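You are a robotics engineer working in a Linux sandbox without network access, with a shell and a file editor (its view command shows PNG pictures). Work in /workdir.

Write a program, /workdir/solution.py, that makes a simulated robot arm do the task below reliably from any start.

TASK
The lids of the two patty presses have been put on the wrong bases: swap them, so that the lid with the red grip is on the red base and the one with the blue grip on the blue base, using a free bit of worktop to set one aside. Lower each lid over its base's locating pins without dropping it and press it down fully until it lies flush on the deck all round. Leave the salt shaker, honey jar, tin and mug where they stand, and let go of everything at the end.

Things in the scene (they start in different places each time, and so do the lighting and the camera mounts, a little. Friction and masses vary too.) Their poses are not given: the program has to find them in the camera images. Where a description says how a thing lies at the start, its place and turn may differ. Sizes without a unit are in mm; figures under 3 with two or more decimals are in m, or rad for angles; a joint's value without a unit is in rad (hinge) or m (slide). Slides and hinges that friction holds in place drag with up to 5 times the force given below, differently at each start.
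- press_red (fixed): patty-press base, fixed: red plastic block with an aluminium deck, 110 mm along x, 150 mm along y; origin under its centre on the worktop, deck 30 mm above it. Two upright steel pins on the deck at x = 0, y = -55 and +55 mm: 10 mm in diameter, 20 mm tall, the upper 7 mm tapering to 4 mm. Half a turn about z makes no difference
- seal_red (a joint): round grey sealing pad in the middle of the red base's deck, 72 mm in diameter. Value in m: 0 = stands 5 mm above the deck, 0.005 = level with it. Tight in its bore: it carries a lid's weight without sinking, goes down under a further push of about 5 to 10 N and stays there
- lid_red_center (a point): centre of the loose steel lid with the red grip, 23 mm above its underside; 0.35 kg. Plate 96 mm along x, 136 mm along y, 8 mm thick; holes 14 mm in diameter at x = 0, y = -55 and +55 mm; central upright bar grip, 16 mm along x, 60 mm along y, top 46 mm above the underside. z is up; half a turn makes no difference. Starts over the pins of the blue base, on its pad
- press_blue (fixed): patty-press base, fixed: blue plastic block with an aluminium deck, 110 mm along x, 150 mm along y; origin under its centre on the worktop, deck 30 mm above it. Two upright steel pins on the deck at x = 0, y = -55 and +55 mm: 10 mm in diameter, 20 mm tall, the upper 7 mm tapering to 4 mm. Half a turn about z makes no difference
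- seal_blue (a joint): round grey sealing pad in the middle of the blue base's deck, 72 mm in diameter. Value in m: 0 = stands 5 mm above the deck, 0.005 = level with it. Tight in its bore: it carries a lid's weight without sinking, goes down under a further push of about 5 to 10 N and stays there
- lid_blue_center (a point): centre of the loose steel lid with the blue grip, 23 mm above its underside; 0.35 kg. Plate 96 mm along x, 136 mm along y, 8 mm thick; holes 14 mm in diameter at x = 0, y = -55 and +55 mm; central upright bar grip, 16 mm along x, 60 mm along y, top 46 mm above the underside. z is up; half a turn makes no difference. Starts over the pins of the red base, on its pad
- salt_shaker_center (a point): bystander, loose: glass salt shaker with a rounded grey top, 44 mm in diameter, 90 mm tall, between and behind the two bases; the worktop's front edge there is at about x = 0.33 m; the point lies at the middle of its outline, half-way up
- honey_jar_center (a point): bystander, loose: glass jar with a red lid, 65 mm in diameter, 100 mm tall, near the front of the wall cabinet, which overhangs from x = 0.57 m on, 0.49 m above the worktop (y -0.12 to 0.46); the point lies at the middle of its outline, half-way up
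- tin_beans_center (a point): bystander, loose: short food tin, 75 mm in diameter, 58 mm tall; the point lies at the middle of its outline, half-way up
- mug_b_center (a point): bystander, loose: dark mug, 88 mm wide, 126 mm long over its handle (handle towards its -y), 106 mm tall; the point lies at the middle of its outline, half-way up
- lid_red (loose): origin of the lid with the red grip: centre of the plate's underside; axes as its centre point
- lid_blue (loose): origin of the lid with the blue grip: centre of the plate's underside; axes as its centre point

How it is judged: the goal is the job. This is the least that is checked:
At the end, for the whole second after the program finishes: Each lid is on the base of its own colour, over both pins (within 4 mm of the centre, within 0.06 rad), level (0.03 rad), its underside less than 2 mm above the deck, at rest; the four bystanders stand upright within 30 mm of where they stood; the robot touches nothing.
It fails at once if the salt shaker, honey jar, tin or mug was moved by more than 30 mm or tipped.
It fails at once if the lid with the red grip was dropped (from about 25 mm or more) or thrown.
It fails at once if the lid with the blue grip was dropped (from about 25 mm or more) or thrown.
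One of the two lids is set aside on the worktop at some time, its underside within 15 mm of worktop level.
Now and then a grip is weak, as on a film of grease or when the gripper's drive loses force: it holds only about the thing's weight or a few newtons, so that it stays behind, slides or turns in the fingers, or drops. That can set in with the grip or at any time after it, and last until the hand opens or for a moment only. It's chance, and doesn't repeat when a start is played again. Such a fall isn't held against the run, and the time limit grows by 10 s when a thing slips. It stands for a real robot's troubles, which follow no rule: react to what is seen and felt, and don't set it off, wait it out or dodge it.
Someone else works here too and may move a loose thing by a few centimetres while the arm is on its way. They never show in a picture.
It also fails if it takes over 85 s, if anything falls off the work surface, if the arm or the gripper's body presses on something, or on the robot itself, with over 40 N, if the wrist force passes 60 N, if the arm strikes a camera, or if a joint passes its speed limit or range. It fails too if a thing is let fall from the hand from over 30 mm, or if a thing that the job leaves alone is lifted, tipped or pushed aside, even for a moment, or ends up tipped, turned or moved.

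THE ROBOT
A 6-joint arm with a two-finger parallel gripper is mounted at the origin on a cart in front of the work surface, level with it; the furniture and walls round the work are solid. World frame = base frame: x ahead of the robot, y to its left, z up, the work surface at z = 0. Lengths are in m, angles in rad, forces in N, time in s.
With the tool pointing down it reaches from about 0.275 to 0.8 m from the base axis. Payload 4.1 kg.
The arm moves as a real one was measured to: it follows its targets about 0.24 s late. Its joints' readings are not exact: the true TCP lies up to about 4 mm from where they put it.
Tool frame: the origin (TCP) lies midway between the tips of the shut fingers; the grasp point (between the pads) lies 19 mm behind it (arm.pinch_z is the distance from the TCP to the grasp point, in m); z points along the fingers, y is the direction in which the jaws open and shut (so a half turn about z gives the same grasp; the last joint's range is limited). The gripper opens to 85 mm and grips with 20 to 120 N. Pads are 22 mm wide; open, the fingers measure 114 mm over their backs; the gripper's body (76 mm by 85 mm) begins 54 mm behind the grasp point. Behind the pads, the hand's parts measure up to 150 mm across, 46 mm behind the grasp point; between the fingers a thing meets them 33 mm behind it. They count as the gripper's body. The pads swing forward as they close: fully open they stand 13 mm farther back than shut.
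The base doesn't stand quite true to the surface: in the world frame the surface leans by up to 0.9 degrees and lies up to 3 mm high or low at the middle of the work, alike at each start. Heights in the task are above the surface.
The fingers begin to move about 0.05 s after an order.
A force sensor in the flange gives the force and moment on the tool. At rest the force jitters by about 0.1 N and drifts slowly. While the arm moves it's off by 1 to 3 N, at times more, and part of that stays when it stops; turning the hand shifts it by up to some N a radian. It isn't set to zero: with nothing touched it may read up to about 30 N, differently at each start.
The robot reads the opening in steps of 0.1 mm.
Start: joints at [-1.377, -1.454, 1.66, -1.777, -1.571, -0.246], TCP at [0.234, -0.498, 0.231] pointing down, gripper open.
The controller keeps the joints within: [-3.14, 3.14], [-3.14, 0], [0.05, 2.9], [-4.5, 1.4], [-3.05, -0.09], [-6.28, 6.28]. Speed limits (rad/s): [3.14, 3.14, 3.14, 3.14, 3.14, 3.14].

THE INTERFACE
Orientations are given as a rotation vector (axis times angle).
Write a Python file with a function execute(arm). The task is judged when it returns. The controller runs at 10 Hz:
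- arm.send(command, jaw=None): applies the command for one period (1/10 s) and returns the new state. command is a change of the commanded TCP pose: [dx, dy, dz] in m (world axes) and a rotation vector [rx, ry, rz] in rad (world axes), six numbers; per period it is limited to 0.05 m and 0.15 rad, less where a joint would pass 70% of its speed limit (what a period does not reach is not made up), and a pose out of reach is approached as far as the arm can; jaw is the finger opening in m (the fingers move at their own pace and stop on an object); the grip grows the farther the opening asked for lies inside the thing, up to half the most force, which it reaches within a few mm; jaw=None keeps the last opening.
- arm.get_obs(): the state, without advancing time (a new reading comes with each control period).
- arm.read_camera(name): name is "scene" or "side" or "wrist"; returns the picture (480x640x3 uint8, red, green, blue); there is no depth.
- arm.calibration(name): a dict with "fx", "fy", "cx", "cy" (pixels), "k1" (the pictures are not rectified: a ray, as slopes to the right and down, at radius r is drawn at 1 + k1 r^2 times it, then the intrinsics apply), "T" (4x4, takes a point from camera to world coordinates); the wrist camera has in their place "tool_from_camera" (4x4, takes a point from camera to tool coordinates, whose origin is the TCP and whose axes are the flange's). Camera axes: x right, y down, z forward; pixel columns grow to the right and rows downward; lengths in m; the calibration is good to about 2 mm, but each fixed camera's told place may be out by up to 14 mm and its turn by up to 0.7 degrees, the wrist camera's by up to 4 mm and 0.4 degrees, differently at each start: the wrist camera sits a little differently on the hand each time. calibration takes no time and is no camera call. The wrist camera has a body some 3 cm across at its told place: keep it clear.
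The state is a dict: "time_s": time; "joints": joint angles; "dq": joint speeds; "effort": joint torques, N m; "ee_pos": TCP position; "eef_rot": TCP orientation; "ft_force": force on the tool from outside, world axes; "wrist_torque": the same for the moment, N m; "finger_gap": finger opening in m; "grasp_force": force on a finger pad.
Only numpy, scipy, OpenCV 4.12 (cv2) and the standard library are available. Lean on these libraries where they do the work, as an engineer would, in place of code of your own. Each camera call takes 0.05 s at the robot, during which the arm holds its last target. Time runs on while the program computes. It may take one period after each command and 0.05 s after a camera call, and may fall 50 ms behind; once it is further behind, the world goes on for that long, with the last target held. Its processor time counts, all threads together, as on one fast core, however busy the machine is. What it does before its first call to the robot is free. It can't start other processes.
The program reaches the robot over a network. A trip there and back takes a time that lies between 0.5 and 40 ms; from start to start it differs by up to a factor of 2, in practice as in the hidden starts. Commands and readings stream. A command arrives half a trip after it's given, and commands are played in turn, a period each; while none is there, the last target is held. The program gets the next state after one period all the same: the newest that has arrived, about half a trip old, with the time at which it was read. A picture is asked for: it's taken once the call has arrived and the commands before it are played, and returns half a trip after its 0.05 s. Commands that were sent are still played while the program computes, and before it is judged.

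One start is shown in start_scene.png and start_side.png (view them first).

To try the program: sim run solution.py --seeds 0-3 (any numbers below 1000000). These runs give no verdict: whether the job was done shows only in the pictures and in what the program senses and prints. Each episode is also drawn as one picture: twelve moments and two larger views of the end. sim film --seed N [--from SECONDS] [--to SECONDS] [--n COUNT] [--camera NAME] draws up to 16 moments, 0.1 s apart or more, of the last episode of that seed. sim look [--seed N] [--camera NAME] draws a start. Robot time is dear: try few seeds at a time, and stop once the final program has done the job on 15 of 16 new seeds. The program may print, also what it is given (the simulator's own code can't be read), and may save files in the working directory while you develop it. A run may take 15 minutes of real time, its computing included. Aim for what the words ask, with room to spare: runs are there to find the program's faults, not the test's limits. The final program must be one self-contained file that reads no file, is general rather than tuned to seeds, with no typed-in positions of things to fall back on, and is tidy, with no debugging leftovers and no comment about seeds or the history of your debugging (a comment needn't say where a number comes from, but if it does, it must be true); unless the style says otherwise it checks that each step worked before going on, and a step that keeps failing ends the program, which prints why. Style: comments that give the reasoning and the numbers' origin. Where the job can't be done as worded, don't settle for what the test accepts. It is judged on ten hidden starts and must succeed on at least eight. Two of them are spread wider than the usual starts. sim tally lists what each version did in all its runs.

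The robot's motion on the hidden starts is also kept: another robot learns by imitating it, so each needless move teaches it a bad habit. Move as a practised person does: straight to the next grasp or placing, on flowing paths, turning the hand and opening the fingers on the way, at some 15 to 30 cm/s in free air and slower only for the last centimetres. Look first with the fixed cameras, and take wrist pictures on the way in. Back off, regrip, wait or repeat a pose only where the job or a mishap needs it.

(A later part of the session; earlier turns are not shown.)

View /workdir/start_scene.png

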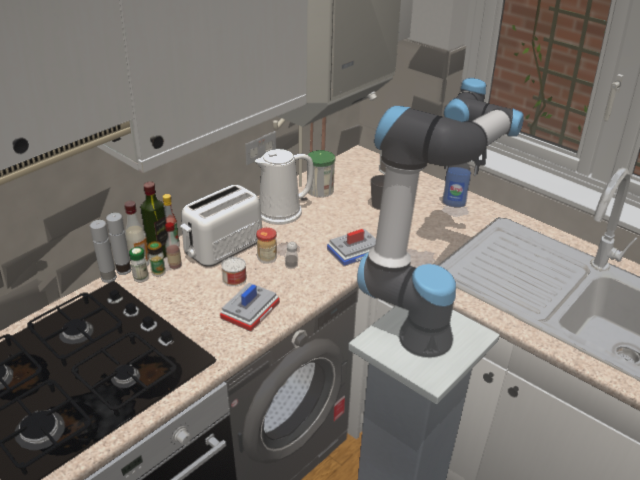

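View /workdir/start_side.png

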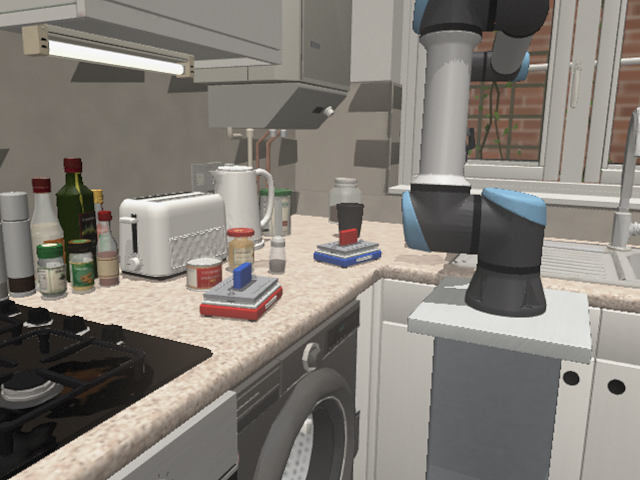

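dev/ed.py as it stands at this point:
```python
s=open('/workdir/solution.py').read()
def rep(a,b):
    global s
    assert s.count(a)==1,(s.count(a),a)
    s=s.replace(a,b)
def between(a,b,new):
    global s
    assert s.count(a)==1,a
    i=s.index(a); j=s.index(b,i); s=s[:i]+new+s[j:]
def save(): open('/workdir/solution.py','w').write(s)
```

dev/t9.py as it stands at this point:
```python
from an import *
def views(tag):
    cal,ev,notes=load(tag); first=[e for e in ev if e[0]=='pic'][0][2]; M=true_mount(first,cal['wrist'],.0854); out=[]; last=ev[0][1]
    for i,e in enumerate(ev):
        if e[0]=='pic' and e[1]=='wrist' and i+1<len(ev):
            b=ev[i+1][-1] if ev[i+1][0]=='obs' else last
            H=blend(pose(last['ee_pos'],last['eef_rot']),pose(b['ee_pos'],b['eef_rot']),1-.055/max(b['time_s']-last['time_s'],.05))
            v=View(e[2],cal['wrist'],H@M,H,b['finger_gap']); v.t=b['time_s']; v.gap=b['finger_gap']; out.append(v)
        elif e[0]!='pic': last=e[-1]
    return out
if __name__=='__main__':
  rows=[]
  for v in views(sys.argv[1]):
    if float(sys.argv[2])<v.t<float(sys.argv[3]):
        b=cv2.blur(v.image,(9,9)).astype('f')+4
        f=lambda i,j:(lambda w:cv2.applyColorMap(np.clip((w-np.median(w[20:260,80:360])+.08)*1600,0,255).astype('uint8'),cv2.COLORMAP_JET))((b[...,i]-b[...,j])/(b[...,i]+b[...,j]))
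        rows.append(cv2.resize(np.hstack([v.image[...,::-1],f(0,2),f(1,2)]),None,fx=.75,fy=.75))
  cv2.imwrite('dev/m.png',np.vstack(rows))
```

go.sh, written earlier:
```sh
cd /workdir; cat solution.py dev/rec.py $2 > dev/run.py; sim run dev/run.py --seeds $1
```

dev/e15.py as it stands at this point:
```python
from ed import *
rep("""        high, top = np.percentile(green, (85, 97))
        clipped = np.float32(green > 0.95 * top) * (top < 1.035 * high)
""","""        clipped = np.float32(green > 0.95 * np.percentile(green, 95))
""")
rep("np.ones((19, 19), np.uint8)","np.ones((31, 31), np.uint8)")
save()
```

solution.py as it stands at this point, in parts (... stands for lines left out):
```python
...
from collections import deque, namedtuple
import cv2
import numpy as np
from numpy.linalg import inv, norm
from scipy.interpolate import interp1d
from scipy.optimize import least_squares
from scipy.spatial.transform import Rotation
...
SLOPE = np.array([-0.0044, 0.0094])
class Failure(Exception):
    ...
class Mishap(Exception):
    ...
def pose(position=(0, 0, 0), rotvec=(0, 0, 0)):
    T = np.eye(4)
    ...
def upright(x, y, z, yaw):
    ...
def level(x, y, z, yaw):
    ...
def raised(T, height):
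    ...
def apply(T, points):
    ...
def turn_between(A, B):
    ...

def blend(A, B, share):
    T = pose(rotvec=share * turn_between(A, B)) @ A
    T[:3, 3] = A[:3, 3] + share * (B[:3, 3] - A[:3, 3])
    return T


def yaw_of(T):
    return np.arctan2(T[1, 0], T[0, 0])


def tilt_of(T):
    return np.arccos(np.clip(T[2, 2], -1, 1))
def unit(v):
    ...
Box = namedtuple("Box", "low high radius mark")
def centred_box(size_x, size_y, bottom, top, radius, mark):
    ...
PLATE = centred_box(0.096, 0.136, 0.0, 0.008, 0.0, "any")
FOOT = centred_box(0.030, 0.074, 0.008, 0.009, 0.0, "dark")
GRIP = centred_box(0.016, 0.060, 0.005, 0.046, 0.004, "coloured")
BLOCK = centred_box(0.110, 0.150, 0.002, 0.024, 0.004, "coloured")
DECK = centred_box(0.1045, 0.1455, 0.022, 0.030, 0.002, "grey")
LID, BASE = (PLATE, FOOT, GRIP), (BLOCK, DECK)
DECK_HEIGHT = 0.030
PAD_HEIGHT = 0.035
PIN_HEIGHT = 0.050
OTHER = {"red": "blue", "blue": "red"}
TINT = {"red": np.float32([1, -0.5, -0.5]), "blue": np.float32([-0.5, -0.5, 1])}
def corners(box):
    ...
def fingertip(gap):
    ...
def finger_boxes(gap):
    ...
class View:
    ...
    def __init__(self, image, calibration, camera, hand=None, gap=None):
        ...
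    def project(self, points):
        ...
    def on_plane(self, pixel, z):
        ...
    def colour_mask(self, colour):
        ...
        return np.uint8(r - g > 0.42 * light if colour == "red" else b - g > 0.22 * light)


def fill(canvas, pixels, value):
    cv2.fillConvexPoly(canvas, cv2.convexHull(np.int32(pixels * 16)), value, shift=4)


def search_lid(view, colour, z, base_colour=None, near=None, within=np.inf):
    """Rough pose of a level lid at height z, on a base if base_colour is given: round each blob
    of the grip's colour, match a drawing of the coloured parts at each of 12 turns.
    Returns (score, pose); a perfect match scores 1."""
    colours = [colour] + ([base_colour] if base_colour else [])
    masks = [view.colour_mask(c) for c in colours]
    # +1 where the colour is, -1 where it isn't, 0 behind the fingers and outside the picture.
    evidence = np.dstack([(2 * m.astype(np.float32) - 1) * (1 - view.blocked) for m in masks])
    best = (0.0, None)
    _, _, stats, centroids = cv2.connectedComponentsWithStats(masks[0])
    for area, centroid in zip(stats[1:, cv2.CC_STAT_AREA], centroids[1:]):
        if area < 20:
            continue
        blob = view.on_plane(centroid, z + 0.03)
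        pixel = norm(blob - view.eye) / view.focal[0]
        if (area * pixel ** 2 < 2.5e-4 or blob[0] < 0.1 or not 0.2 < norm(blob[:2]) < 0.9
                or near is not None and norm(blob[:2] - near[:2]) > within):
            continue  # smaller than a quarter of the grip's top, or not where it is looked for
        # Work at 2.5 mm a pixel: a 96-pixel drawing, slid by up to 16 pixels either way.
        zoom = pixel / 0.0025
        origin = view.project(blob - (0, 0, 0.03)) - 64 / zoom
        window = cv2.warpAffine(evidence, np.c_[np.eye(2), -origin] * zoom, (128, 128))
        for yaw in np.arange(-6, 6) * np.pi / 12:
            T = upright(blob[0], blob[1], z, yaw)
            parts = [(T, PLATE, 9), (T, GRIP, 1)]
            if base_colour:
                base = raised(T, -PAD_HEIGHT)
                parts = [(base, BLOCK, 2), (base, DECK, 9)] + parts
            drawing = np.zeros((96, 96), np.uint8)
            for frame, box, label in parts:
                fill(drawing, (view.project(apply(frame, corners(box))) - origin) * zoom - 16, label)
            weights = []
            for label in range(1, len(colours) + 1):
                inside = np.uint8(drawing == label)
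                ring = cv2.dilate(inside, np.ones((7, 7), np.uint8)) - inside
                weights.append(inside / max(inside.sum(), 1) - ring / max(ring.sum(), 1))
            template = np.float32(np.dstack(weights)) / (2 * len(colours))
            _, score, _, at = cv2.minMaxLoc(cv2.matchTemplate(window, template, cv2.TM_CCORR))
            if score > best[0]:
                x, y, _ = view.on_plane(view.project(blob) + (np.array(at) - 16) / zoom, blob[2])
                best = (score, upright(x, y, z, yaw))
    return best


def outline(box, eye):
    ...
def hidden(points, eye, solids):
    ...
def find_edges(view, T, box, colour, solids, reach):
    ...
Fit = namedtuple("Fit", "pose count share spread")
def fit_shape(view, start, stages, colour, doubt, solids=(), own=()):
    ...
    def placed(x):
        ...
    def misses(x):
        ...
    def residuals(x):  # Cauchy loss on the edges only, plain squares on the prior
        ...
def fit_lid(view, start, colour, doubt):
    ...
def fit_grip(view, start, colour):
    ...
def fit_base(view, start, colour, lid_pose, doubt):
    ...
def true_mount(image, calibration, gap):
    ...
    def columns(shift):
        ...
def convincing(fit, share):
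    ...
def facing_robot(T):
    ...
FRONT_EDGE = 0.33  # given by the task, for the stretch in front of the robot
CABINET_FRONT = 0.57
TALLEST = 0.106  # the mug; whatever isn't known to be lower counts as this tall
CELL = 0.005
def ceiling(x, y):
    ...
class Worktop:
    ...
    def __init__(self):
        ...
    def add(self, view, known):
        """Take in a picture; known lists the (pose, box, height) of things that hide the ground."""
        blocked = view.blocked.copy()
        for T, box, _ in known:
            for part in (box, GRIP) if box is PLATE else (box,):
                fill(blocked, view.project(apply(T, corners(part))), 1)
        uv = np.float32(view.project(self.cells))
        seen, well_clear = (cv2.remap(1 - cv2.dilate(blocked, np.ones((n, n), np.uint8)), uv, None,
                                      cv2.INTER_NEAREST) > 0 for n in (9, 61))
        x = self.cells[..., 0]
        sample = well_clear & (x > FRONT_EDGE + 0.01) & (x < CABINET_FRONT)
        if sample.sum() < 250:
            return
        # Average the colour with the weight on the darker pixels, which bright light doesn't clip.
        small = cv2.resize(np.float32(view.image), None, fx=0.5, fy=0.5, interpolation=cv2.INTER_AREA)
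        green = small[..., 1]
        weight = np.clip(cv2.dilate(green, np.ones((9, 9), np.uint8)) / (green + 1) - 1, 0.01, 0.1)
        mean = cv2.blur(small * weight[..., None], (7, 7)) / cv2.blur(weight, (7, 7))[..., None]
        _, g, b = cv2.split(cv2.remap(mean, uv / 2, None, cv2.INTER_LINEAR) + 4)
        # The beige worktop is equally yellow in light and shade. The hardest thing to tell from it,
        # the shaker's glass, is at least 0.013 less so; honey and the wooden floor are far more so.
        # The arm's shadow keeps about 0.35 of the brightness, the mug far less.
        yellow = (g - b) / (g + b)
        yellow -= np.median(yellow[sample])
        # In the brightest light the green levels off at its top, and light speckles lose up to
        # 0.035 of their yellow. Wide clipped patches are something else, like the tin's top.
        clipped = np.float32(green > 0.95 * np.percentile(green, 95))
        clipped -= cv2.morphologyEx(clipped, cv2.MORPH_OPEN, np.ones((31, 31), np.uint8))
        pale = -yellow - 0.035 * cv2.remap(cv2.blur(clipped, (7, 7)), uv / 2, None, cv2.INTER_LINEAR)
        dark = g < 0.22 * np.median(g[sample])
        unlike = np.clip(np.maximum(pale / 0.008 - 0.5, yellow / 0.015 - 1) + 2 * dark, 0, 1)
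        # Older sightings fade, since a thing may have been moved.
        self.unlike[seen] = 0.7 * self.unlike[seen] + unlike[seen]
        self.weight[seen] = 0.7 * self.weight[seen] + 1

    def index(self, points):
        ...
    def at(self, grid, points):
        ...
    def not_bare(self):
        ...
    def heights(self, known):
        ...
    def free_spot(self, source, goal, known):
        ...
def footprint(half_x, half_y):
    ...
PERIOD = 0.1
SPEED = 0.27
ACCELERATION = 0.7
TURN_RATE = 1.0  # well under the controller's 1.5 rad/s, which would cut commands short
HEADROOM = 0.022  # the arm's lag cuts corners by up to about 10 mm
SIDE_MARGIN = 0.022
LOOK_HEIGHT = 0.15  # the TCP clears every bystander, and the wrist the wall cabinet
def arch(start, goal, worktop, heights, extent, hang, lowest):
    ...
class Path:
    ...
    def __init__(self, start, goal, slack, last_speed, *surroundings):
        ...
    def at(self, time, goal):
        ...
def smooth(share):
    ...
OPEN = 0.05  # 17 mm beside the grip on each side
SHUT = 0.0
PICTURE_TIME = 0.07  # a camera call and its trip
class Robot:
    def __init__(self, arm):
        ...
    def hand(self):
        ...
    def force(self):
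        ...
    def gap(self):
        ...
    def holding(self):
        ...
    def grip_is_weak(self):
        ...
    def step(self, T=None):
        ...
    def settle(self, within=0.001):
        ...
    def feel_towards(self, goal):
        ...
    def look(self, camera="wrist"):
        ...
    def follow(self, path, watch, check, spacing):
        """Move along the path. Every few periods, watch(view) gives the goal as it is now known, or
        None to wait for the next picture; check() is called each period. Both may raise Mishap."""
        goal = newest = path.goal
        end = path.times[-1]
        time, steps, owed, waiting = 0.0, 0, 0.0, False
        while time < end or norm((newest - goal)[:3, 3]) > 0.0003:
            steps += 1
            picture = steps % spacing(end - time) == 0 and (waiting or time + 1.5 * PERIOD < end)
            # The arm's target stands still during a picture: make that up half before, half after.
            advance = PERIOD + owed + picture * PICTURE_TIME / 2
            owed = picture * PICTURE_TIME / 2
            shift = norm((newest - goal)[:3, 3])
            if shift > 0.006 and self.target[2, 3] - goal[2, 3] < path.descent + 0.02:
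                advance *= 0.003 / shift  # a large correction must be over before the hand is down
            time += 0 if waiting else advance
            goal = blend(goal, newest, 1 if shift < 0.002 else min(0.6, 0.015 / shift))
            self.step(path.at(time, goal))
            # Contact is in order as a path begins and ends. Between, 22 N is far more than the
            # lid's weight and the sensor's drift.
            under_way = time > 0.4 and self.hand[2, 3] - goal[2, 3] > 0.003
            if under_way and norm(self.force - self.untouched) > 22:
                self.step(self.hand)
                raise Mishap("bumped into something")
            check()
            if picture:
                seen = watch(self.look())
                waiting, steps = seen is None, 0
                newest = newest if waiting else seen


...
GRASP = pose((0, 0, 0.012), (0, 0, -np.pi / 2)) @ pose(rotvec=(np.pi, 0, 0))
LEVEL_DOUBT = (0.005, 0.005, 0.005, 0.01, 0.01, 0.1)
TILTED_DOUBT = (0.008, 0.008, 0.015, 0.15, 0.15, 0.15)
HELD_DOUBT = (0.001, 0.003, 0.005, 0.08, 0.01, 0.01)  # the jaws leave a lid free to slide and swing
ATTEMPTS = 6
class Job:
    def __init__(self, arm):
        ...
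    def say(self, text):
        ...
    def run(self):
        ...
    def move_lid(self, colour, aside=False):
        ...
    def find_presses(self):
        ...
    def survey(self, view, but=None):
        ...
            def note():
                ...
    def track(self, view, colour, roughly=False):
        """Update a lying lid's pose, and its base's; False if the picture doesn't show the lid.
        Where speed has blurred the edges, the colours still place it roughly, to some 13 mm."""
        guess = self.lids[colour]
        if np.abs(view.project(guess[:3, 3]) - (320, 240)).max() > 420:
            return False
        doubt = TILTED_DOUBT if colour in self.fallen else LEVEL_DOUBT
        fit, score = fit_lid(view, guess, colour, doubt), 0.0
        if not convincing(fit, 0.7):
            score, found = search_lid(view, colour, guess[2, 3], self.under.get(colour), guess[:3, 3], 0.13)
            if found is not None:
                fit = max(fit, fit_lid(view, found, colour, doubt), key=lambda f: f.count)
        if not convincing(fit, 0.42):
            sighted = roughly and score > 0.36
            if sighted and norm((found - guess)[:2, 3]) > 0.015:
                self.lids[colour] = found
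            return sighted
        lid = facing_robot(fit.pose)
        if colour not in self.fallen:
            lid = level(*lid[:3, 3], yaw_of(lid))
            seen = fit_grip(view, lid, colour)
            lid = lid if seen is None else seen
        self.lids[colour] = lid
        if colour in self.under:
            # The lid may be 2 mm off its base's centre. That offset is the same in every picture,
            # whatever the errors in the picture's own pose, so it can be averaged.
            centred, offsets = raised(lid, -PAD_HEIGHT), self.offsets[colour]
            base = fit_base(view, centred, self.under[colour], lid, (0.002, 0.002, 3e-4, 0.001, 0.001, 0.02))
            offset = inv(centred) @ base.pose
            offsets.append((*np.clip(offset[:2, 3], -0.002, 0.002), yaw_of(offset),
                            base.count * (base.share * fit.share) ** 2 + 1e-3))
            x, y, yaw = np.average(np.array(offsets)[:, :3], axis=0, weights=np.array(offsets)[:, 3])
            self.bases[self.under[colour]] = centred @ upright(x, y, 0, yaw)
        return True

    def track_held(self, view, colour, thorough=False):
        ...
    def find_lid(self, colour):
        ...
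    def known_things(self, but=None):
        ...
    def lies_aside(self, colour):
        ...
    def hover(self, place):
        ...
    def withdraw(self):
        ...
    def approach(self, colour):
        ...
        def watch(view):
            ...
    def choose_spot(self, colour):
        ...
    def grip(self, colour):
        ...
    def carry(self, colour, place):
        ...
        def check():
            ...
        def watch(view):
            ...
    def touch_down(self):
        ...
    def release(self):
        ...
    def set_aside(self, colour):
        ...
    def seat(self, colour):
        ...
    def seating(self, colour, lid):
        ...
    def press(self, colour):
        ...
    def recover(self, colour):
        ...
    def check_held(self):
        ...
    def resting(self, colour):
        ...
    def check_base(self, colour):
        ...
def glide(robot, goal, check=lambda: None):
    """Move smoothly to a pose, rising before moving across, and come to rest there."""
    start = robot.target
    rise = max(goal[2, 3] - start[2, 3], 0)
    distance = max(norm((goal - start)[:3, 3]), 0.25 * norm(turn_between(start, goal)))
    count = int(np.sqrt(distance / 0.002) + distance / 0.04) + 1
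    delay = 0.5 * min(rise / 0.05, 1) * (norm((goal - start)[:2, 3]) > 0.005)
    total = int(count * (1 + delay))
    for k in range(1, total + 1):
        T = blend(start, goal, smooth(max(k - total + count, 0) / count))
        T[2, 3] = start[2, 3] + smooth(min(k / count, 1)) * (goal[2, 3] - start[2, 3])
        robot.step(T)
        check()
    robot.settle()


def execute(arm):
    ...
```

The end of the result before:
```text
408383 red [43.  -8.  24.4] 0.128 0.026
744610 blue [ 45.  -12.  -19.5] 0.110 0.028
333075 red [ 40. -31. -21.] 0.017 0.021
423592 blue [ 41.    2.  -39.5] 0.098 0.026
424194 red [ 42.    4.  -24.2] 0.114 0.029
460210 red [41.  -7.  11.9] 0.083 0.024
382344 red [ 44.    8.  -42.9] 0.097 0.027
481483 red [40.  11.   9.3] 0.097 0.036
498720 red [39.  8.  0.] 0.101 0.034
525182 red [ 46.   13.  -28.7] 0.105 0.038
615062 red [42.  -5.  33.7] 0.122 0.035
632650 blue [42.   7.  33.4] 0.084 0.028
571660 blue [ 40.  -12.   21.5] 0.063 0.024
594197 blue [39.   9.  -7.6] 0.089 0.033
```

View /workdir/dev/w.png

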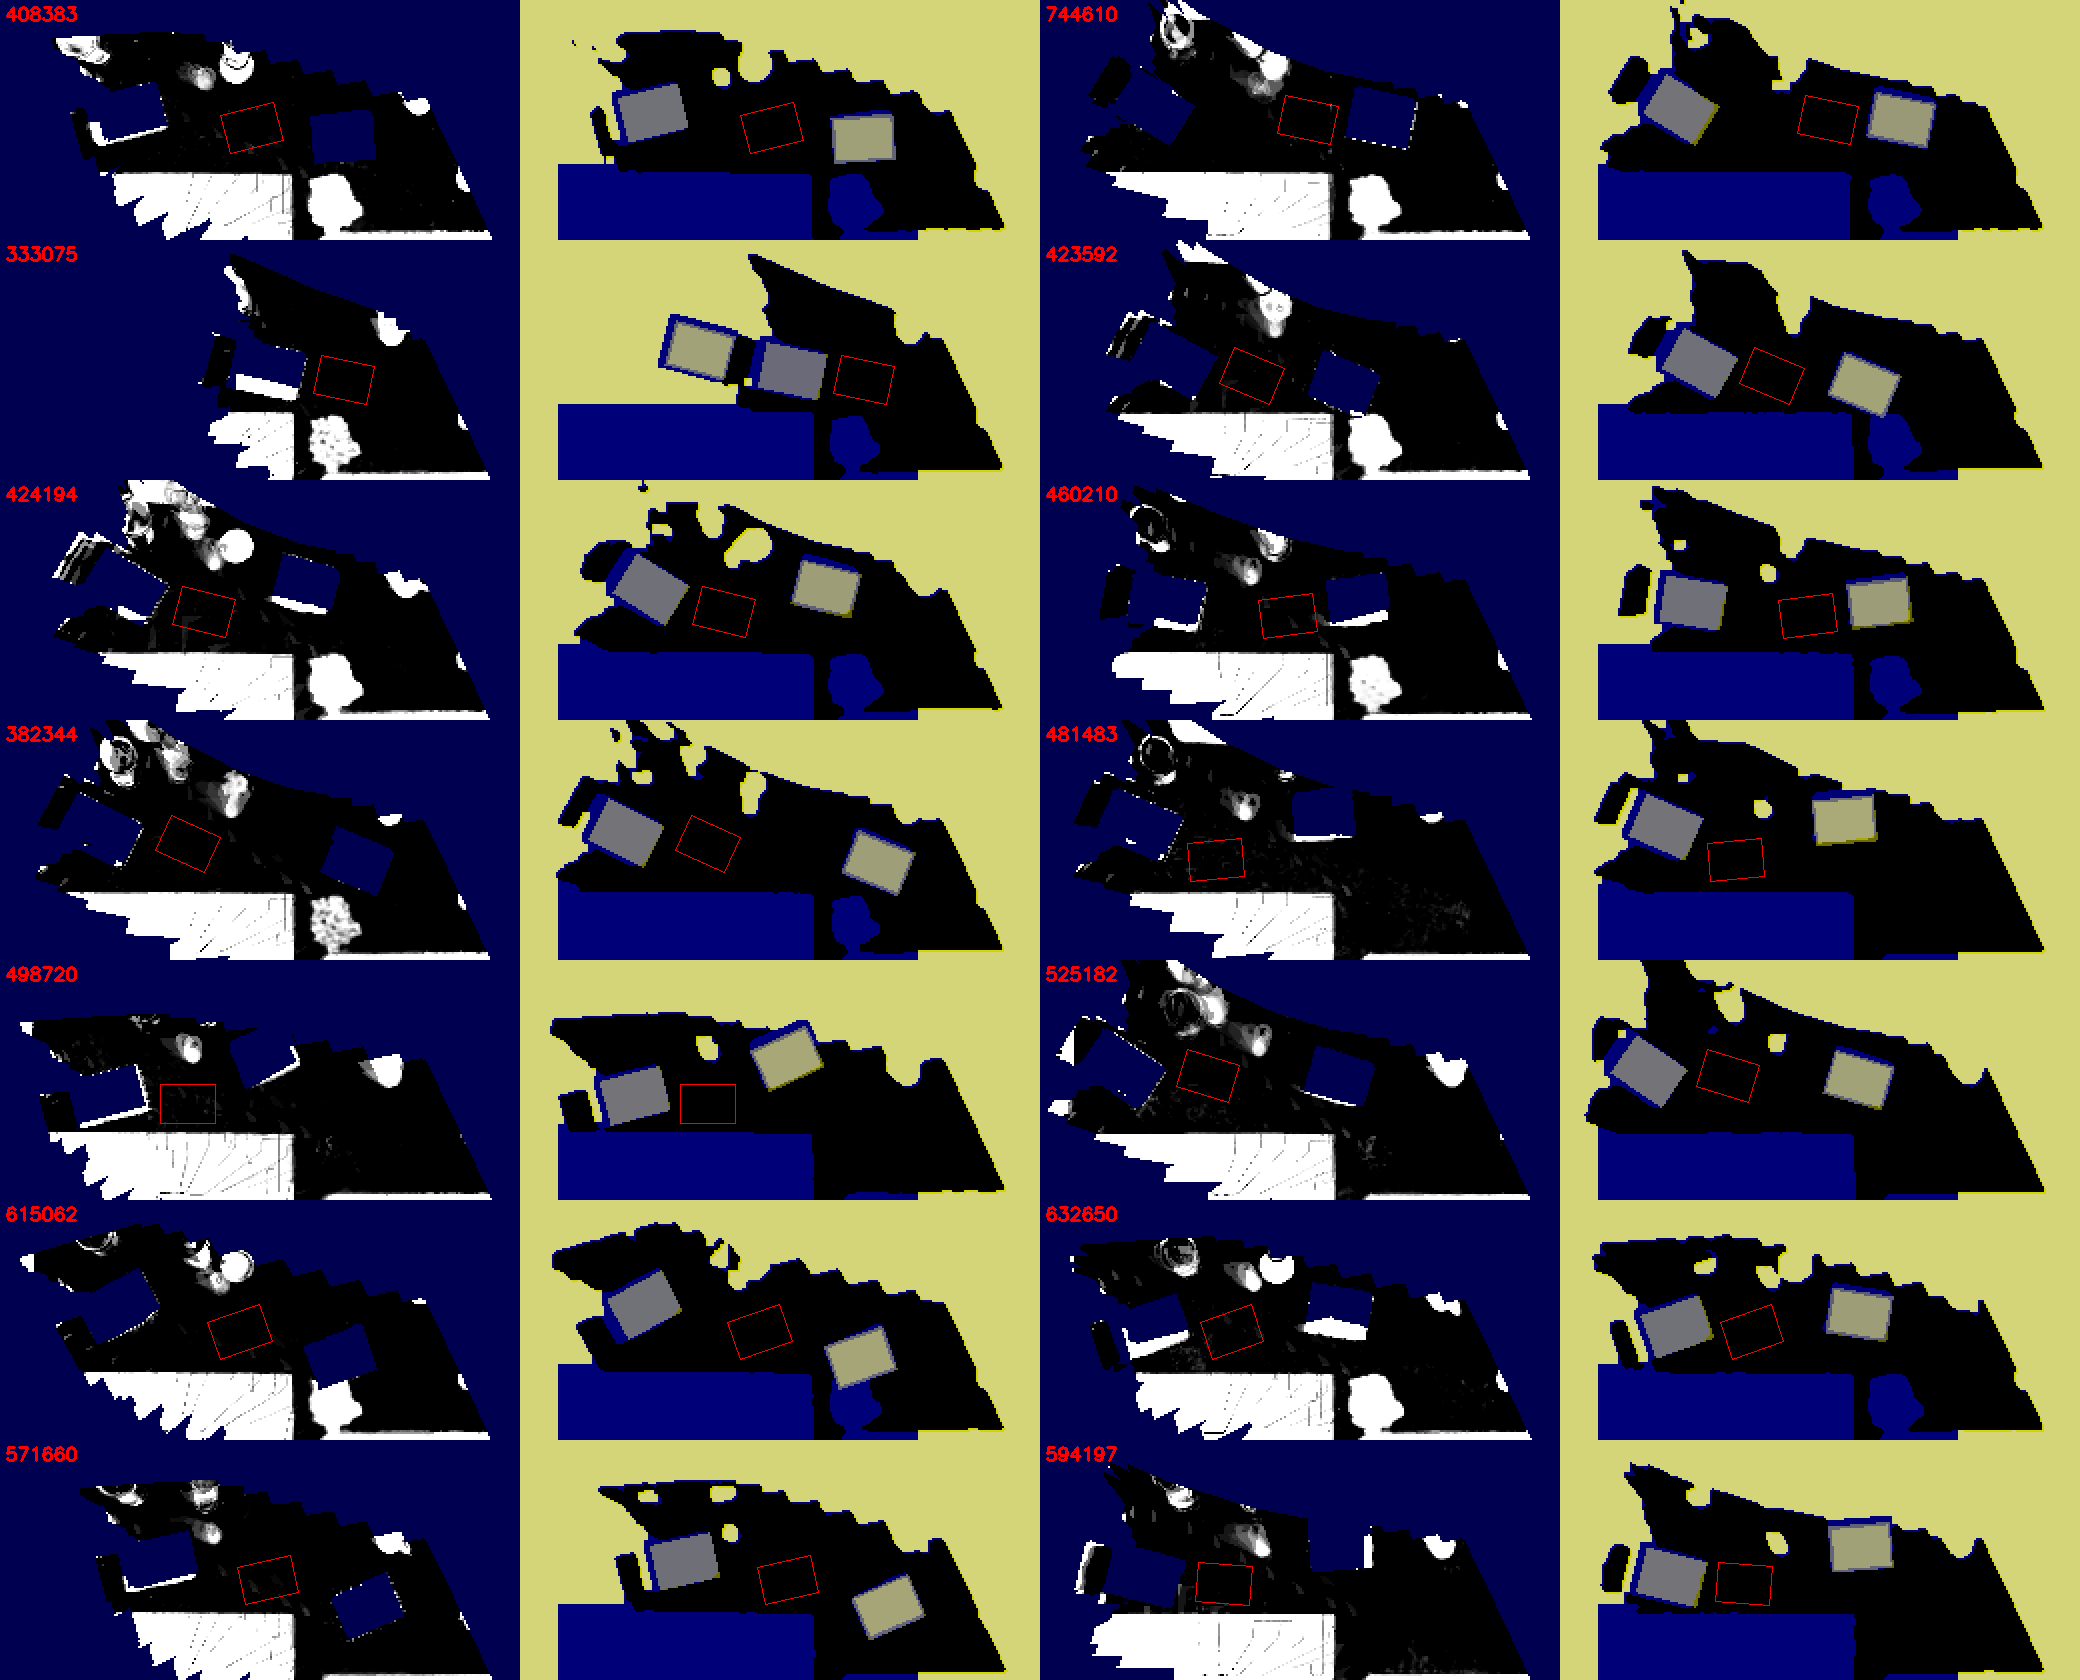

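```bash
cd /workdir/dev && cat > e16.py <<'E'
from ed import *
between("        clipped = np.float32(green > 0.95","        dark = g <",'''        high, top = np.percentile(green, (85, 97))
        clipped = np.float32(green > 0.95 * top)
        clipped -= cv2.morphologyEx(clipped, cv2.MORPH_OPEN, np.ones((25, 25), np.uint8))
        glare = cv2.remap(cv2.blur(clipped, (7, 7)), uv / 2, None, cv2.INTER_LINEAR)
        pale = -yellow - glare * np.interp(top / high, (1.03, 1.05), (0.035, 0))
''')
save()
E
python3 e16.py; cd ..; python3 dev/t11.py 408383 744610 423592 424194 460210 382344 481483 525182
```

View /workdir/dev/w.png

```text
408383 red [43.  -8.  24.4] 0.122 0.026
744610 blue [ 45.  -12.  -19.5] 0.125 0.033
423592 blue [ 41.    2.  -39.5] 0.093 0.028
424194 red [ 42.    4.  -24.2] 0.123 0.026
460210 red [41.  -7.  11.9] 0.091 0.030
382344 red [ 44.    8.  -42.9] 0.114 0.033
481483 red [40.  11.   9.3] 0.107 0.041
525182 red [ 46.   12.  -28.7] 0.112 0.041
```

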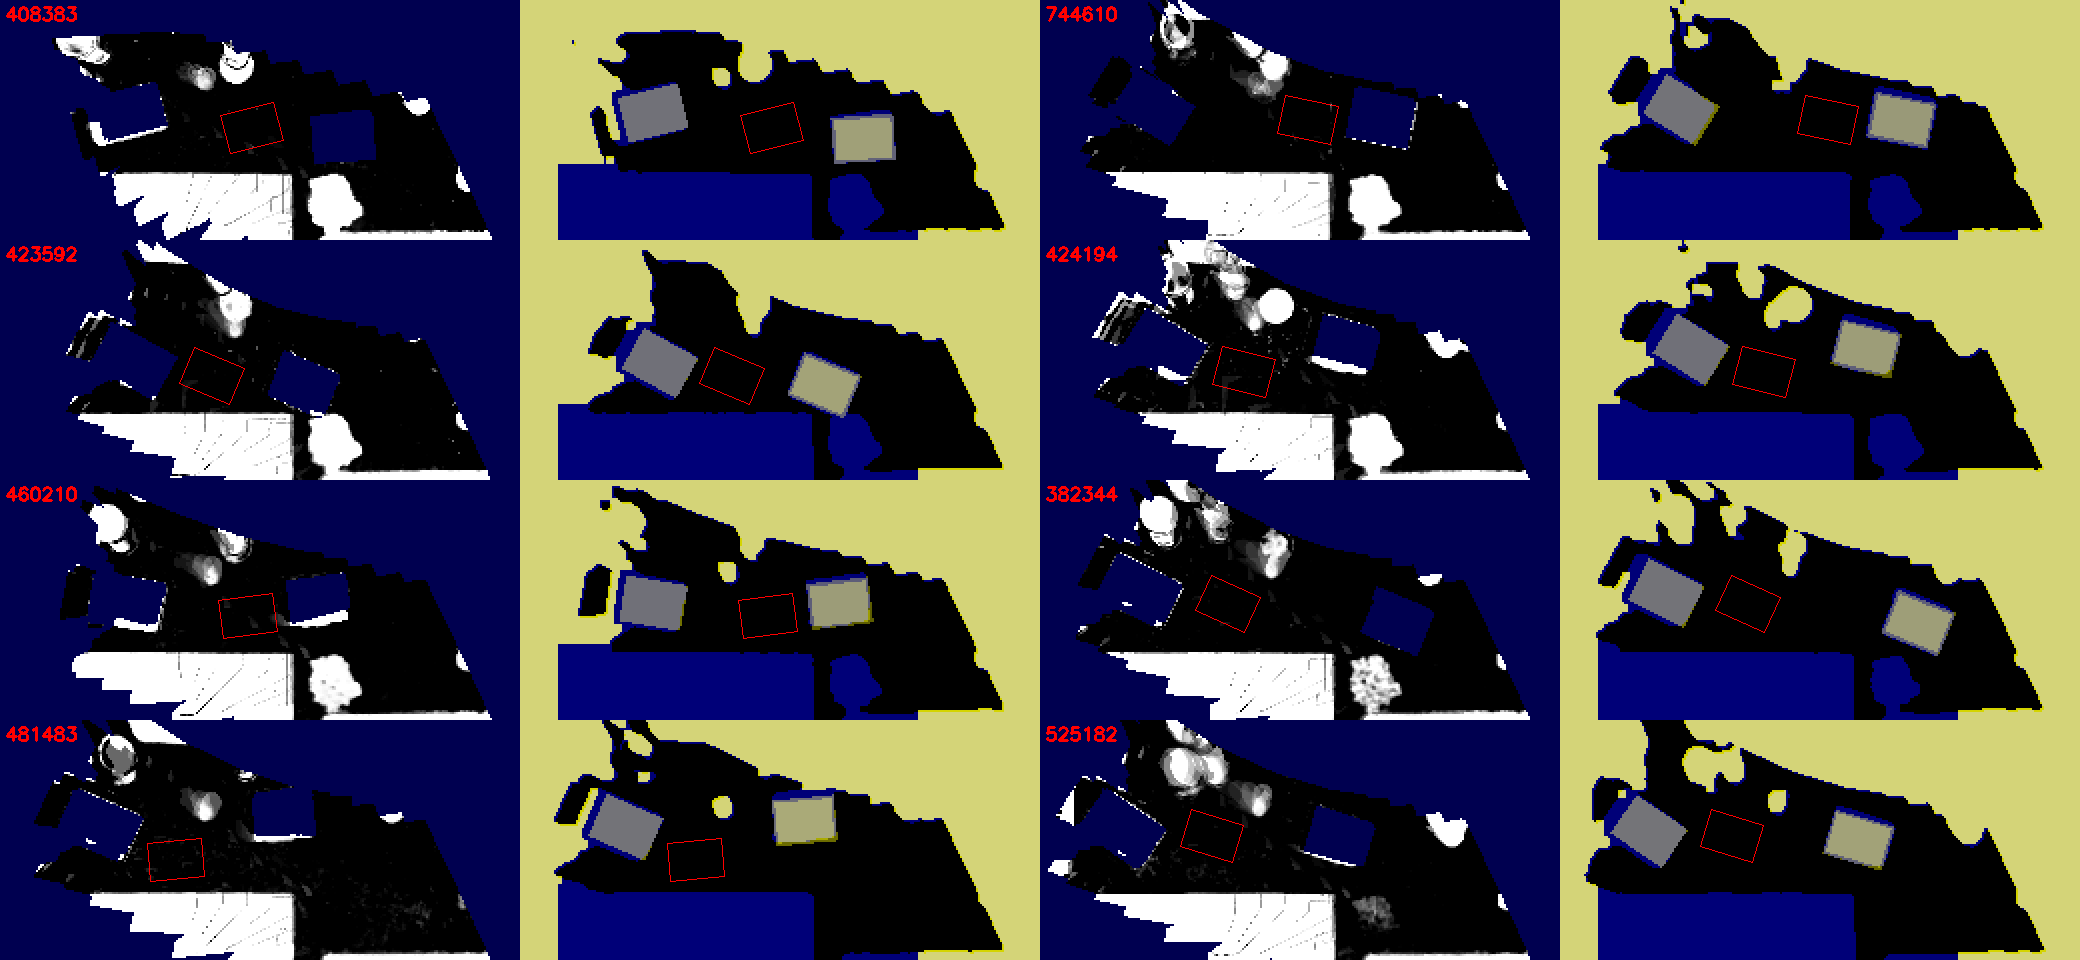

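```bash
cd /workdir && cat > dev/t_d.py <<'E'
_fs2=Worktop.free_spot; N=[0]
def _f(self,*a):
    N[0]+=1
    return None if N[0]<5 else _fs2(self,*a)
Worktop.free_spot=_f
E
bash dev/go.sh 302 dev/t_d.py; bash dev/go.sh 303 dev/short.py; python3 dev/an.py t 534247 2.7 5
```

```text
seed 302: ran (38.02 s, 0.87 s of it while the program computed)
  peaks (forces smoothed over 0.04 s; joint_speed as a share of its limit): {'wrist_N': 21.44, 'joint_speed': 0.28}
  printed:
    tag 408383
     17.4 s  red lid gripped at [0.467 0.213 0.042]
     20.9 s  red lid set aside at [ 0.43  -0.08   0.004]
     23.9 s  blue lid gripped at [ 0.399 -0.312  0.037]
     28.8 s  blue lid pressed home with 19 N: 0.6 mm off centre, -0.1 mm above the deck
     31.8 s  red lid gripped at [ 0.43  -0.08   0.004]
     35.5 s  red lid pressed home with 21 N: 0.5 mm off centre, -0.0 mm above the deck
     36.7 s  done: both lids lie flush on their own bases
seed 302 drawn, picture: /workdir/pics/film_55_302.png
1 run
seed 303: ran (26.87 s, 0.68 s of it while the program computed)
  peaks (forces smoothed over 0.04 s; joint_speed as a share of its limit): {'wrist_N': 26.21, 'joint_speed': 0.39}
  printed:
    tag 534247
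      5.4 s  red lid gripped at [0.43  0.115 0.04 ]
      9.1 s  red lid set aside at [ 0.4   -0.14   0.003]
     12.2 s  blue lid gripped at [ 0.369 -0.4    0.036]
     17.3 s  blue lid pressed home with 24 N: 0.6 mm off centre, 0.4 mm above the deck
     20.4 s  red lid gripped at [ 0.4   -0.14   0.003]
     24.3 s  red lid pressed home with 19 N: 0.5 mm off centre, 0.1 mm above the deck
     25.5 s  done: both lids lie flush on their own bases
seed 303 drawn, picture: /workdir/pics/film_56_303.png
1 run
2.76 [426.2  31.  153. ] [401.6 -42.6 167.4] v271 F[-1.2  1.2  1.2] gap 50.0 0
2.84       track red True [420.4  84.1  44.7   0.3   0.5 -66.9] [[-2.   2.  -0.2  0.9]]
3.02 [425.8  35.8 151.3] [421.7  15.1 156.4] v240 F[0.1 1.1 1.4] gap 50.0 0
3.02       track blue False [ 369.7 -401.3   33.4    0.5    0.3  -16.2] [[-0.5 -0.   0.2  8.5]]
3.12 [425.6  41.1 147.8] [424.1  24.8 154.1] v102 F[-0.2  0.9  1.1] gap 50.0 0
3.20       track red False [420.4  84.1  44.7   0.3   0.5 -66.9] [[-2.   2.  -0.2  0.9]]
3.30 [425.2  45.9 141.8] [425.4  35.8 150.2] v 64 F[-0.9 -1.   0.5] gap 50.0 0
3.30       track blue False [ 369.7 -401.3   33.4    0.5    0.3  -16.2] [[-0.5 -0.   0.2  8.5]]
3.40 [424.6  50.3 134.4] [425.5  39.7 147.5] v 47 F[-0.4 -0.2  1.4] gap 50.0 0
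3.48       track red True [431.9 115.4  37.9   0.6   0.1  22.5] [[ 0.6  1.  -0.4 71.3]]
3.66 [424.9  66.6 109.4] [424.9  48.2 137.2] v 52 F[-2.  -2.2  1.5] gap 50.0 0
3.66       track blue False [ 369.7 -401.3   33.4    0.5    0.3  -16.2] [[-0.5 -0.   0.2  8.5]]
3.76 [427.5  91.   79.5] [425.4  53.1 130. ] v 87 F[-1.8 -2.2  1.5] gap 50.0 0
3.86 [429.1 101.   68.1] [426.8  64.7 113.7] v200 F[-1.1 -1.7  1.6] gap 50.0 0
3.96 [430.5 108.6  57.7] [428.2  79.3  94.7] v240 F[-3.3 -1.6  0.2] gap 50.0 0
4.06 [431.8 114.6  50.7] [429.4  91.8  78.9] v202 F[-2.1 -0.5  0.8] gap 50.0 0
4.16 [431.8 114.6  50.7] [430.4 101.6  66.6] v158 F[ 0.2 -1.1  2. ] gap 50.0 0
4.26 [431.8 114.6  50.7] [431.1 108.1  58.5] v105 F[-0.7 -0.3  0. ] gap 50.0 0
4.36 [431.8 114.6  50.7] [431.4 111.6  54.3] v 55 F[-1.  -0.3  0.9] gap 50.0 0
4.44       track red True [430.6 114.8  40.5   0.6   0.1  23.5] [[ 0.8  0.7 -0.4 34.1]]
4.60 [431.5 114.6  51.2] [431.7 114.1  51.2] v 17 F[-0.2 -0.5  0.2] gap 50.0 0
4.70 [430.9 114.6  52.1] [431.7 114.4  51. ] v  3 F[0.3 0.1 0.6] gap 50.0 0
4.80 [430.7 114.7  52.5] [431.4 114.5  51.3] v  4 F[-0.3 -0.3  0.6] gap 50.0 0
4.90 [430.7 114.7  52.5] [431.1 114.6  51.7] v  6 F[-0.5 -0.1  0.4] gap 50.0 0
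5.00 [430.7 114.7  52.5] [430.9 114.6  52.1] v  5 F[-0.3 -0.  -0. ] gap 47.6 0
```

```bash
cd /workdir && cat > dev/t21.py <<'E'
from t9 import *
v=min(views('534247'),key=lambda v:abs(v.t-2.84)); g=upright(.4446,.0816,.035,np.radians(30))
f=fit_lid(v,g,'red',LEVEL_DOUBT); print(f.count,f.share,f.spread*1e3,show(f.pose))
s,T=search_lid(v,'red',.035,'blue',g[:3,3],.13); print(s,show(T)); f=fit_lid(v,T,'red',LEVEL_DOUBT); print(f.count,f.share,f.spread*1e3,show(f.pose))
cv2.imwrite('dev/m.png',v.image[...,::-1])
import glob
for fn in glob.glob('dev/r_*.pkl'):
    notes=load(fn[6:12])[2]; o=[]
    for c in OTHER:
        tr=[n for n in notes if n[0]=='track' and n[2]==c]; h=[n[1] for n in notes if n[0]=='held' and n[2]==c]
        if not h or not tr: continue
        tr=[n for n in tr if n[1]<h[0]]; y=np.array([yaw_of(n[4]) for n in tr]); e=np.degrees(y-y[-1]); o.append((round(e[0]),round(np.abs(e).max())))
    print(fn[6:12],o,end=' | ')
E
python3 dev/t21.py
```

View /workdir/dev/m.png

```text
14 0.1037037037037037 [1.  0.9 2. ] [441.6  84.3  33.1   0.   -0.   23.3]
0.28384286165237427 [417.   91.4  35.    0.    0.  -60. ]
73 0.5177304964539007 [0.5 0.4 0.9] [420.9  84.1  46.2   0.3  -0.7 -67. ]
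571660 [(0, 0), (3, 3)] | 333075 [(-3, 3), (-6, 6)] | 335334 [(6, 6), (-1, 1)] | 692619 [(8, 8), (3, 3)] | 671507 [(-5, 5), (3, 3)] | 460210 [(-6, 6), (9, 9)] | 408383 [(1, 1), (-1, 1)] | 744610 [(-4, 4), (2, 2)] | 644145 [] | 382344 [(-3, 3), (0, 0)] | 410279 [(2, 2), (1, 1)] | 423592 [(7, 7), (-2, 2)] | 664204 [(0, 0), (-5, 5)] | 615062 [(2, 2), (0, 0)] | 534247 [(7, 90), (0, 0)] | 767406 [(7, 7), (5, 5)] | 498720 [(0, 0), (5, 5)] | 603456 [(1, 1), (-2, 2)] | 632650 [(-6, 6), (-4, 4)] | 525182 [(5, 5), (2, 2)] | 594197 [(-4, 4), (-2, 2)] | 424194 [(2, 2), (0, 1)] | 481483 [(-6, 6), (-5, 5)] |
```

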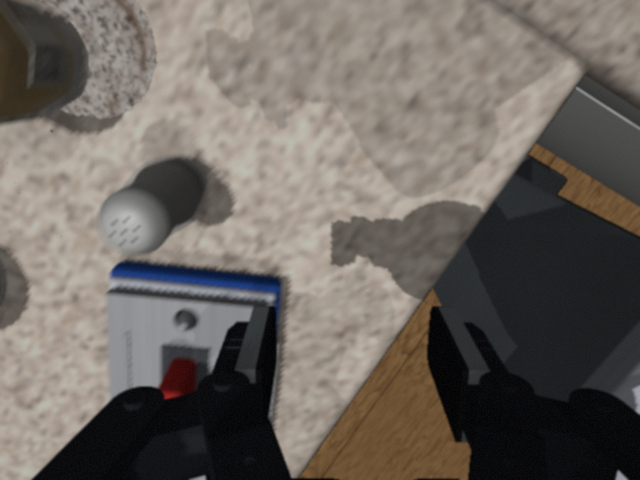

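```bash
cd /workdir/dev && cat > e17.py <<'E'
from ed import *
rep("def search_lid(view, colour, z, base_colour=None, near=None, within=np.inf):","""TURNS = np.arange(-6, 6) * np.pi / 12


def search_lid(view, colour, z, base_colour=None, near=None, within=np.inf, turns=TURNS):""")
rep("at each of 12 turns.","at each of the turns.")
rep("for yaw in np.arange(-6, 6) * np.pi / 12:","for yaw in turns:")
rep("""            score, found = search_lid(view, colour, guess[2, 3], self.under.get(colour), guess[:3, 3], 0.13)
""","""            # One corner alone fits a quarter turn as well, so keep within 45 degrees of a known turn.
            turns = TURNS if colour in self.fallen else yaw_of(guess) + TURNS[3:10]
            score, found = search_lid(view, colour, guess[2, 3], self.under.get(colour),
                                      near=guess[:3, 3], within=0.13, turns=turns)
""")
rep("""def yaw_of(T):""",'''def distance(A, B):
    """How far apart two poses are; a turn counts as the way of a point 0.12 m from the axis."""
    return max(norm((B - A)[:3, 3]), 0.12 * norm(turn_between(A, B)))


def yaw_of(T):''')
rep("while time < end or norm((newest - goal)[:3, 3]) > 0.0003:","while time < end or distance(goal, newest) > 0.0003:")
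rep("shift = norm((newest - goal)[:3, 3])","shift = distance(goal, newest)")
rep("< path.descent + 0.02:","< path.descent + 0.03:")
rep("""    distance = max(norm((goal - start)[:3, 3]), 0.25 * norm(turn_between(start, goal)))
    count = int(np.sqrt(distance / 0.002) + distance / 0.04) + 1
""","""    way = max(norm((goal - start)[:3, 3]), norm(turn_between(start, goal)) * SPEED / TURN_RATE)
    count = int(np.sqrt(way / 0.002) + way / 0.04) + 1
""")
save()
E
python3 e17.py; cd ..; grep -n "distance" solution.py; bash dev/go.sh 303,304 dev/short.py; python3 dev/an.py t 534247 2.5 4.8
```

```text
70:def distance(A, B):
477:        to_clutter = cv2.distanceTransform(1 - self.not_bare(), cv2.DIST_L2, 5) * CELL
479:        to_tall = cv2.distanceTransform(low, cv2.DIST_L2, 5) * CELL
698:        while time < end or distance(goal, newest) > 0.0003:
704:            shift = distance(goal, newest)
seed 303: ran (26.2 s, 0.57 s of it while the program computed)
  peaks (forces smoothed over 0.04 s; joint_speed as a share of its limit): {'wrist_N': 25.57, 'joint_speed': 0.24}
  printed:
    tag 534247
      5.2 s  red lid gripped at [0.43  0.115 0.04 ]
      8.6 s  red lid set aside at [ 0.4   -0.14   0.003]
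     11.8 s  blue lid gripped at [ 0.369 -0.4    0.036]
     16.7 s  blue lid pressed home with 22 N: 0.6 mm off centre, 0.3 mm above the deck
     19.8 s  red lid gripped at [ 0.4   -0.14   0.003]
     23.7 s  red lid pressed home with 19 N: 0.5 mm off centre, -0.0 mm above the deck
     24.9 s  done: both lids lie flush on their own bases
seed 304: ran (27.87 s, 0.4 s of it while the program computed)
  peaks (forces smoothed over 0.04 s; joint_speed as a share of its limit): {'wrist_N': 23.98, 'joint_speed': 0.29}
  printed:
    tag 617006
      5.8 s  blue lid gripped at [0.461 0.347 0.043]
      9.1 s  blue lid set aside at [0.44  0.15  0.006]
     12.6 s  red lid gripped at [ 0.397 -0.232  0.037]
     18.2 s  red lid pressed home with 20 N: 0.6 mm off centre, 0.3 mm above the deck
     20.8 s  blue lid gripped at [0.44  0.15  0.006]
     25.4 s  blue lid pressed home with 23 N: 0.9 mm off centre, 0.2 mm above the deck
     26.6 s  done: both lids lie flush on their own bases
seed 303 drawn, picture: /workdir/pics/film_58_303.png
seed 304 drawn, picture: /workdir/pics/film_58_304.png
2 run
2.53 [405.  -27.3 165.3] [383.2 -92.7 174.4] v241 F[-1.1  0.6  0. ] gap 50.0 0
2.63 [414.2  -2.2 161.7] [392.4 -67.9 171. ] v267 F[-0.3  0.2  0.8] gap 50.0 0
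2.73 [426.2  31.  153. ] [401.6 -42.6 167.4] v271 F[-2.  -0.1  0.9] gap 50.0 0
2.82       track red False [444.6  81.6  35.    0.    0.   30. ] 
2.98 [437.2  61.3 136.3] [421.2  13.2 156.7] v249 F[0.2 0.3 0.7] gap 50.0 0
2.98       track blue False [ 369.5 -400.9   36.2    0.5    0.3  -16.3] [[-0.  -0.   0.3  8.7]]
3.08 [444.   79.9 112.3] [427.1  29.4 151.1] v181 F[-0.8 -0.5  1.7] gap 50.0 0
3.16       track red False [444.6  81.6  35.    0.    0.   30. ] 
3.26 [444.   79.9 112.3] [438.7  61.6 128. ] v225 F[ 0.3  1.9 -0.6] gap 50.0 0
3.26       track blue False [ 369.5 -400.9   36.2    0.5    0.3  -16.3] [[-0.  -0.   0.3  8.7]]
3.36 [444.   79.9 112.3] [441.5  71.2 119.8] v129 F[-0.2  0.8  0.6] gap 50.0 0
3.44       track red True [430.9 115.1  39.2   0.6   0.1  23.4] [[ 0.7  0.9 -0.5 80.8]]
3.61 [438.6  94.4 112. ] [443.6  78.8 113.3] v 41 F[ 0.5 -0.7  1.1] gap 50.0 0
3.61       track blue False [ 369.5 -400.9   36.2    0.5    0.3  -16.3] [[-0.  -0.   0.3  8.7]]
3.71 [434.  106.7 109.7] [442.6  82.8 112.6] v 41 F[-0.4 -0.8  1.2] gap 50.0 0
3.79       track red True [430.5 115.9  39.5   0.6   0.1  23.2] [[ 0.7  0.9 -0.5 86.3]]
3.89 [432.  112.3 101.5] [437.5  97.6 110.9] v 86 F[-0.5  0.   0.6] gap 50.0 0
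3.89       track blue False [ 369.5 -400.9   36.2    0.5    0.3  -16.3] [[-0.  -0.   0.3  8.7]]
3.99 [431.1 114.4  79.4] [435.4 103.6 108.3] v 69 F[-0.6 -0.6  2. ] gap 50.0 0
4.08       track red True [430.5 115.   38.7   0.6   0.1  23.3] [[ 0.7  0.8 -0.5 88.7]]
4.17 [430.6 114.8  63.9] [432.7 111.1  91.6] v101 F[-0.7 -0.4  2. ] gap 50.0 0
4.17       track blue False [ 369.5 -400.9   36.2    0.5    0.3  -16.3] [[-0.  -0.   0.3  8.7]]
4.28 [430.6 114.8  53.9] [432.  113.   81.8] v101 F[-0.1 -0.4  1.4] gap 50.0 0
4.36       track red True [430.5 114.6  38.8   0.6   0.1  23.5] [[ 0.7  0.6 -0.5 81.5]]
4.46 [430.5 114.5  50.8] [431.  114.4  63.4] v100 F[-1.1 -0.5  0.2] gap 50.0 0
4.56 [430.5 114.5  50.8] [430.8 114.6  57.7] v 58 F[-0.4  0.2 -0.2] gap 50.0 0
4.64       track red True [430.4 114.7  39.9   0.6   0.1  23.4] [[ 0.8  0.5 -0.4 37.8]]
4.79 [430.5 114.6  51.9] [430.5 114.5  52. ] v 24 F[-0.4  0.   0.8] gap 47.6 0
```

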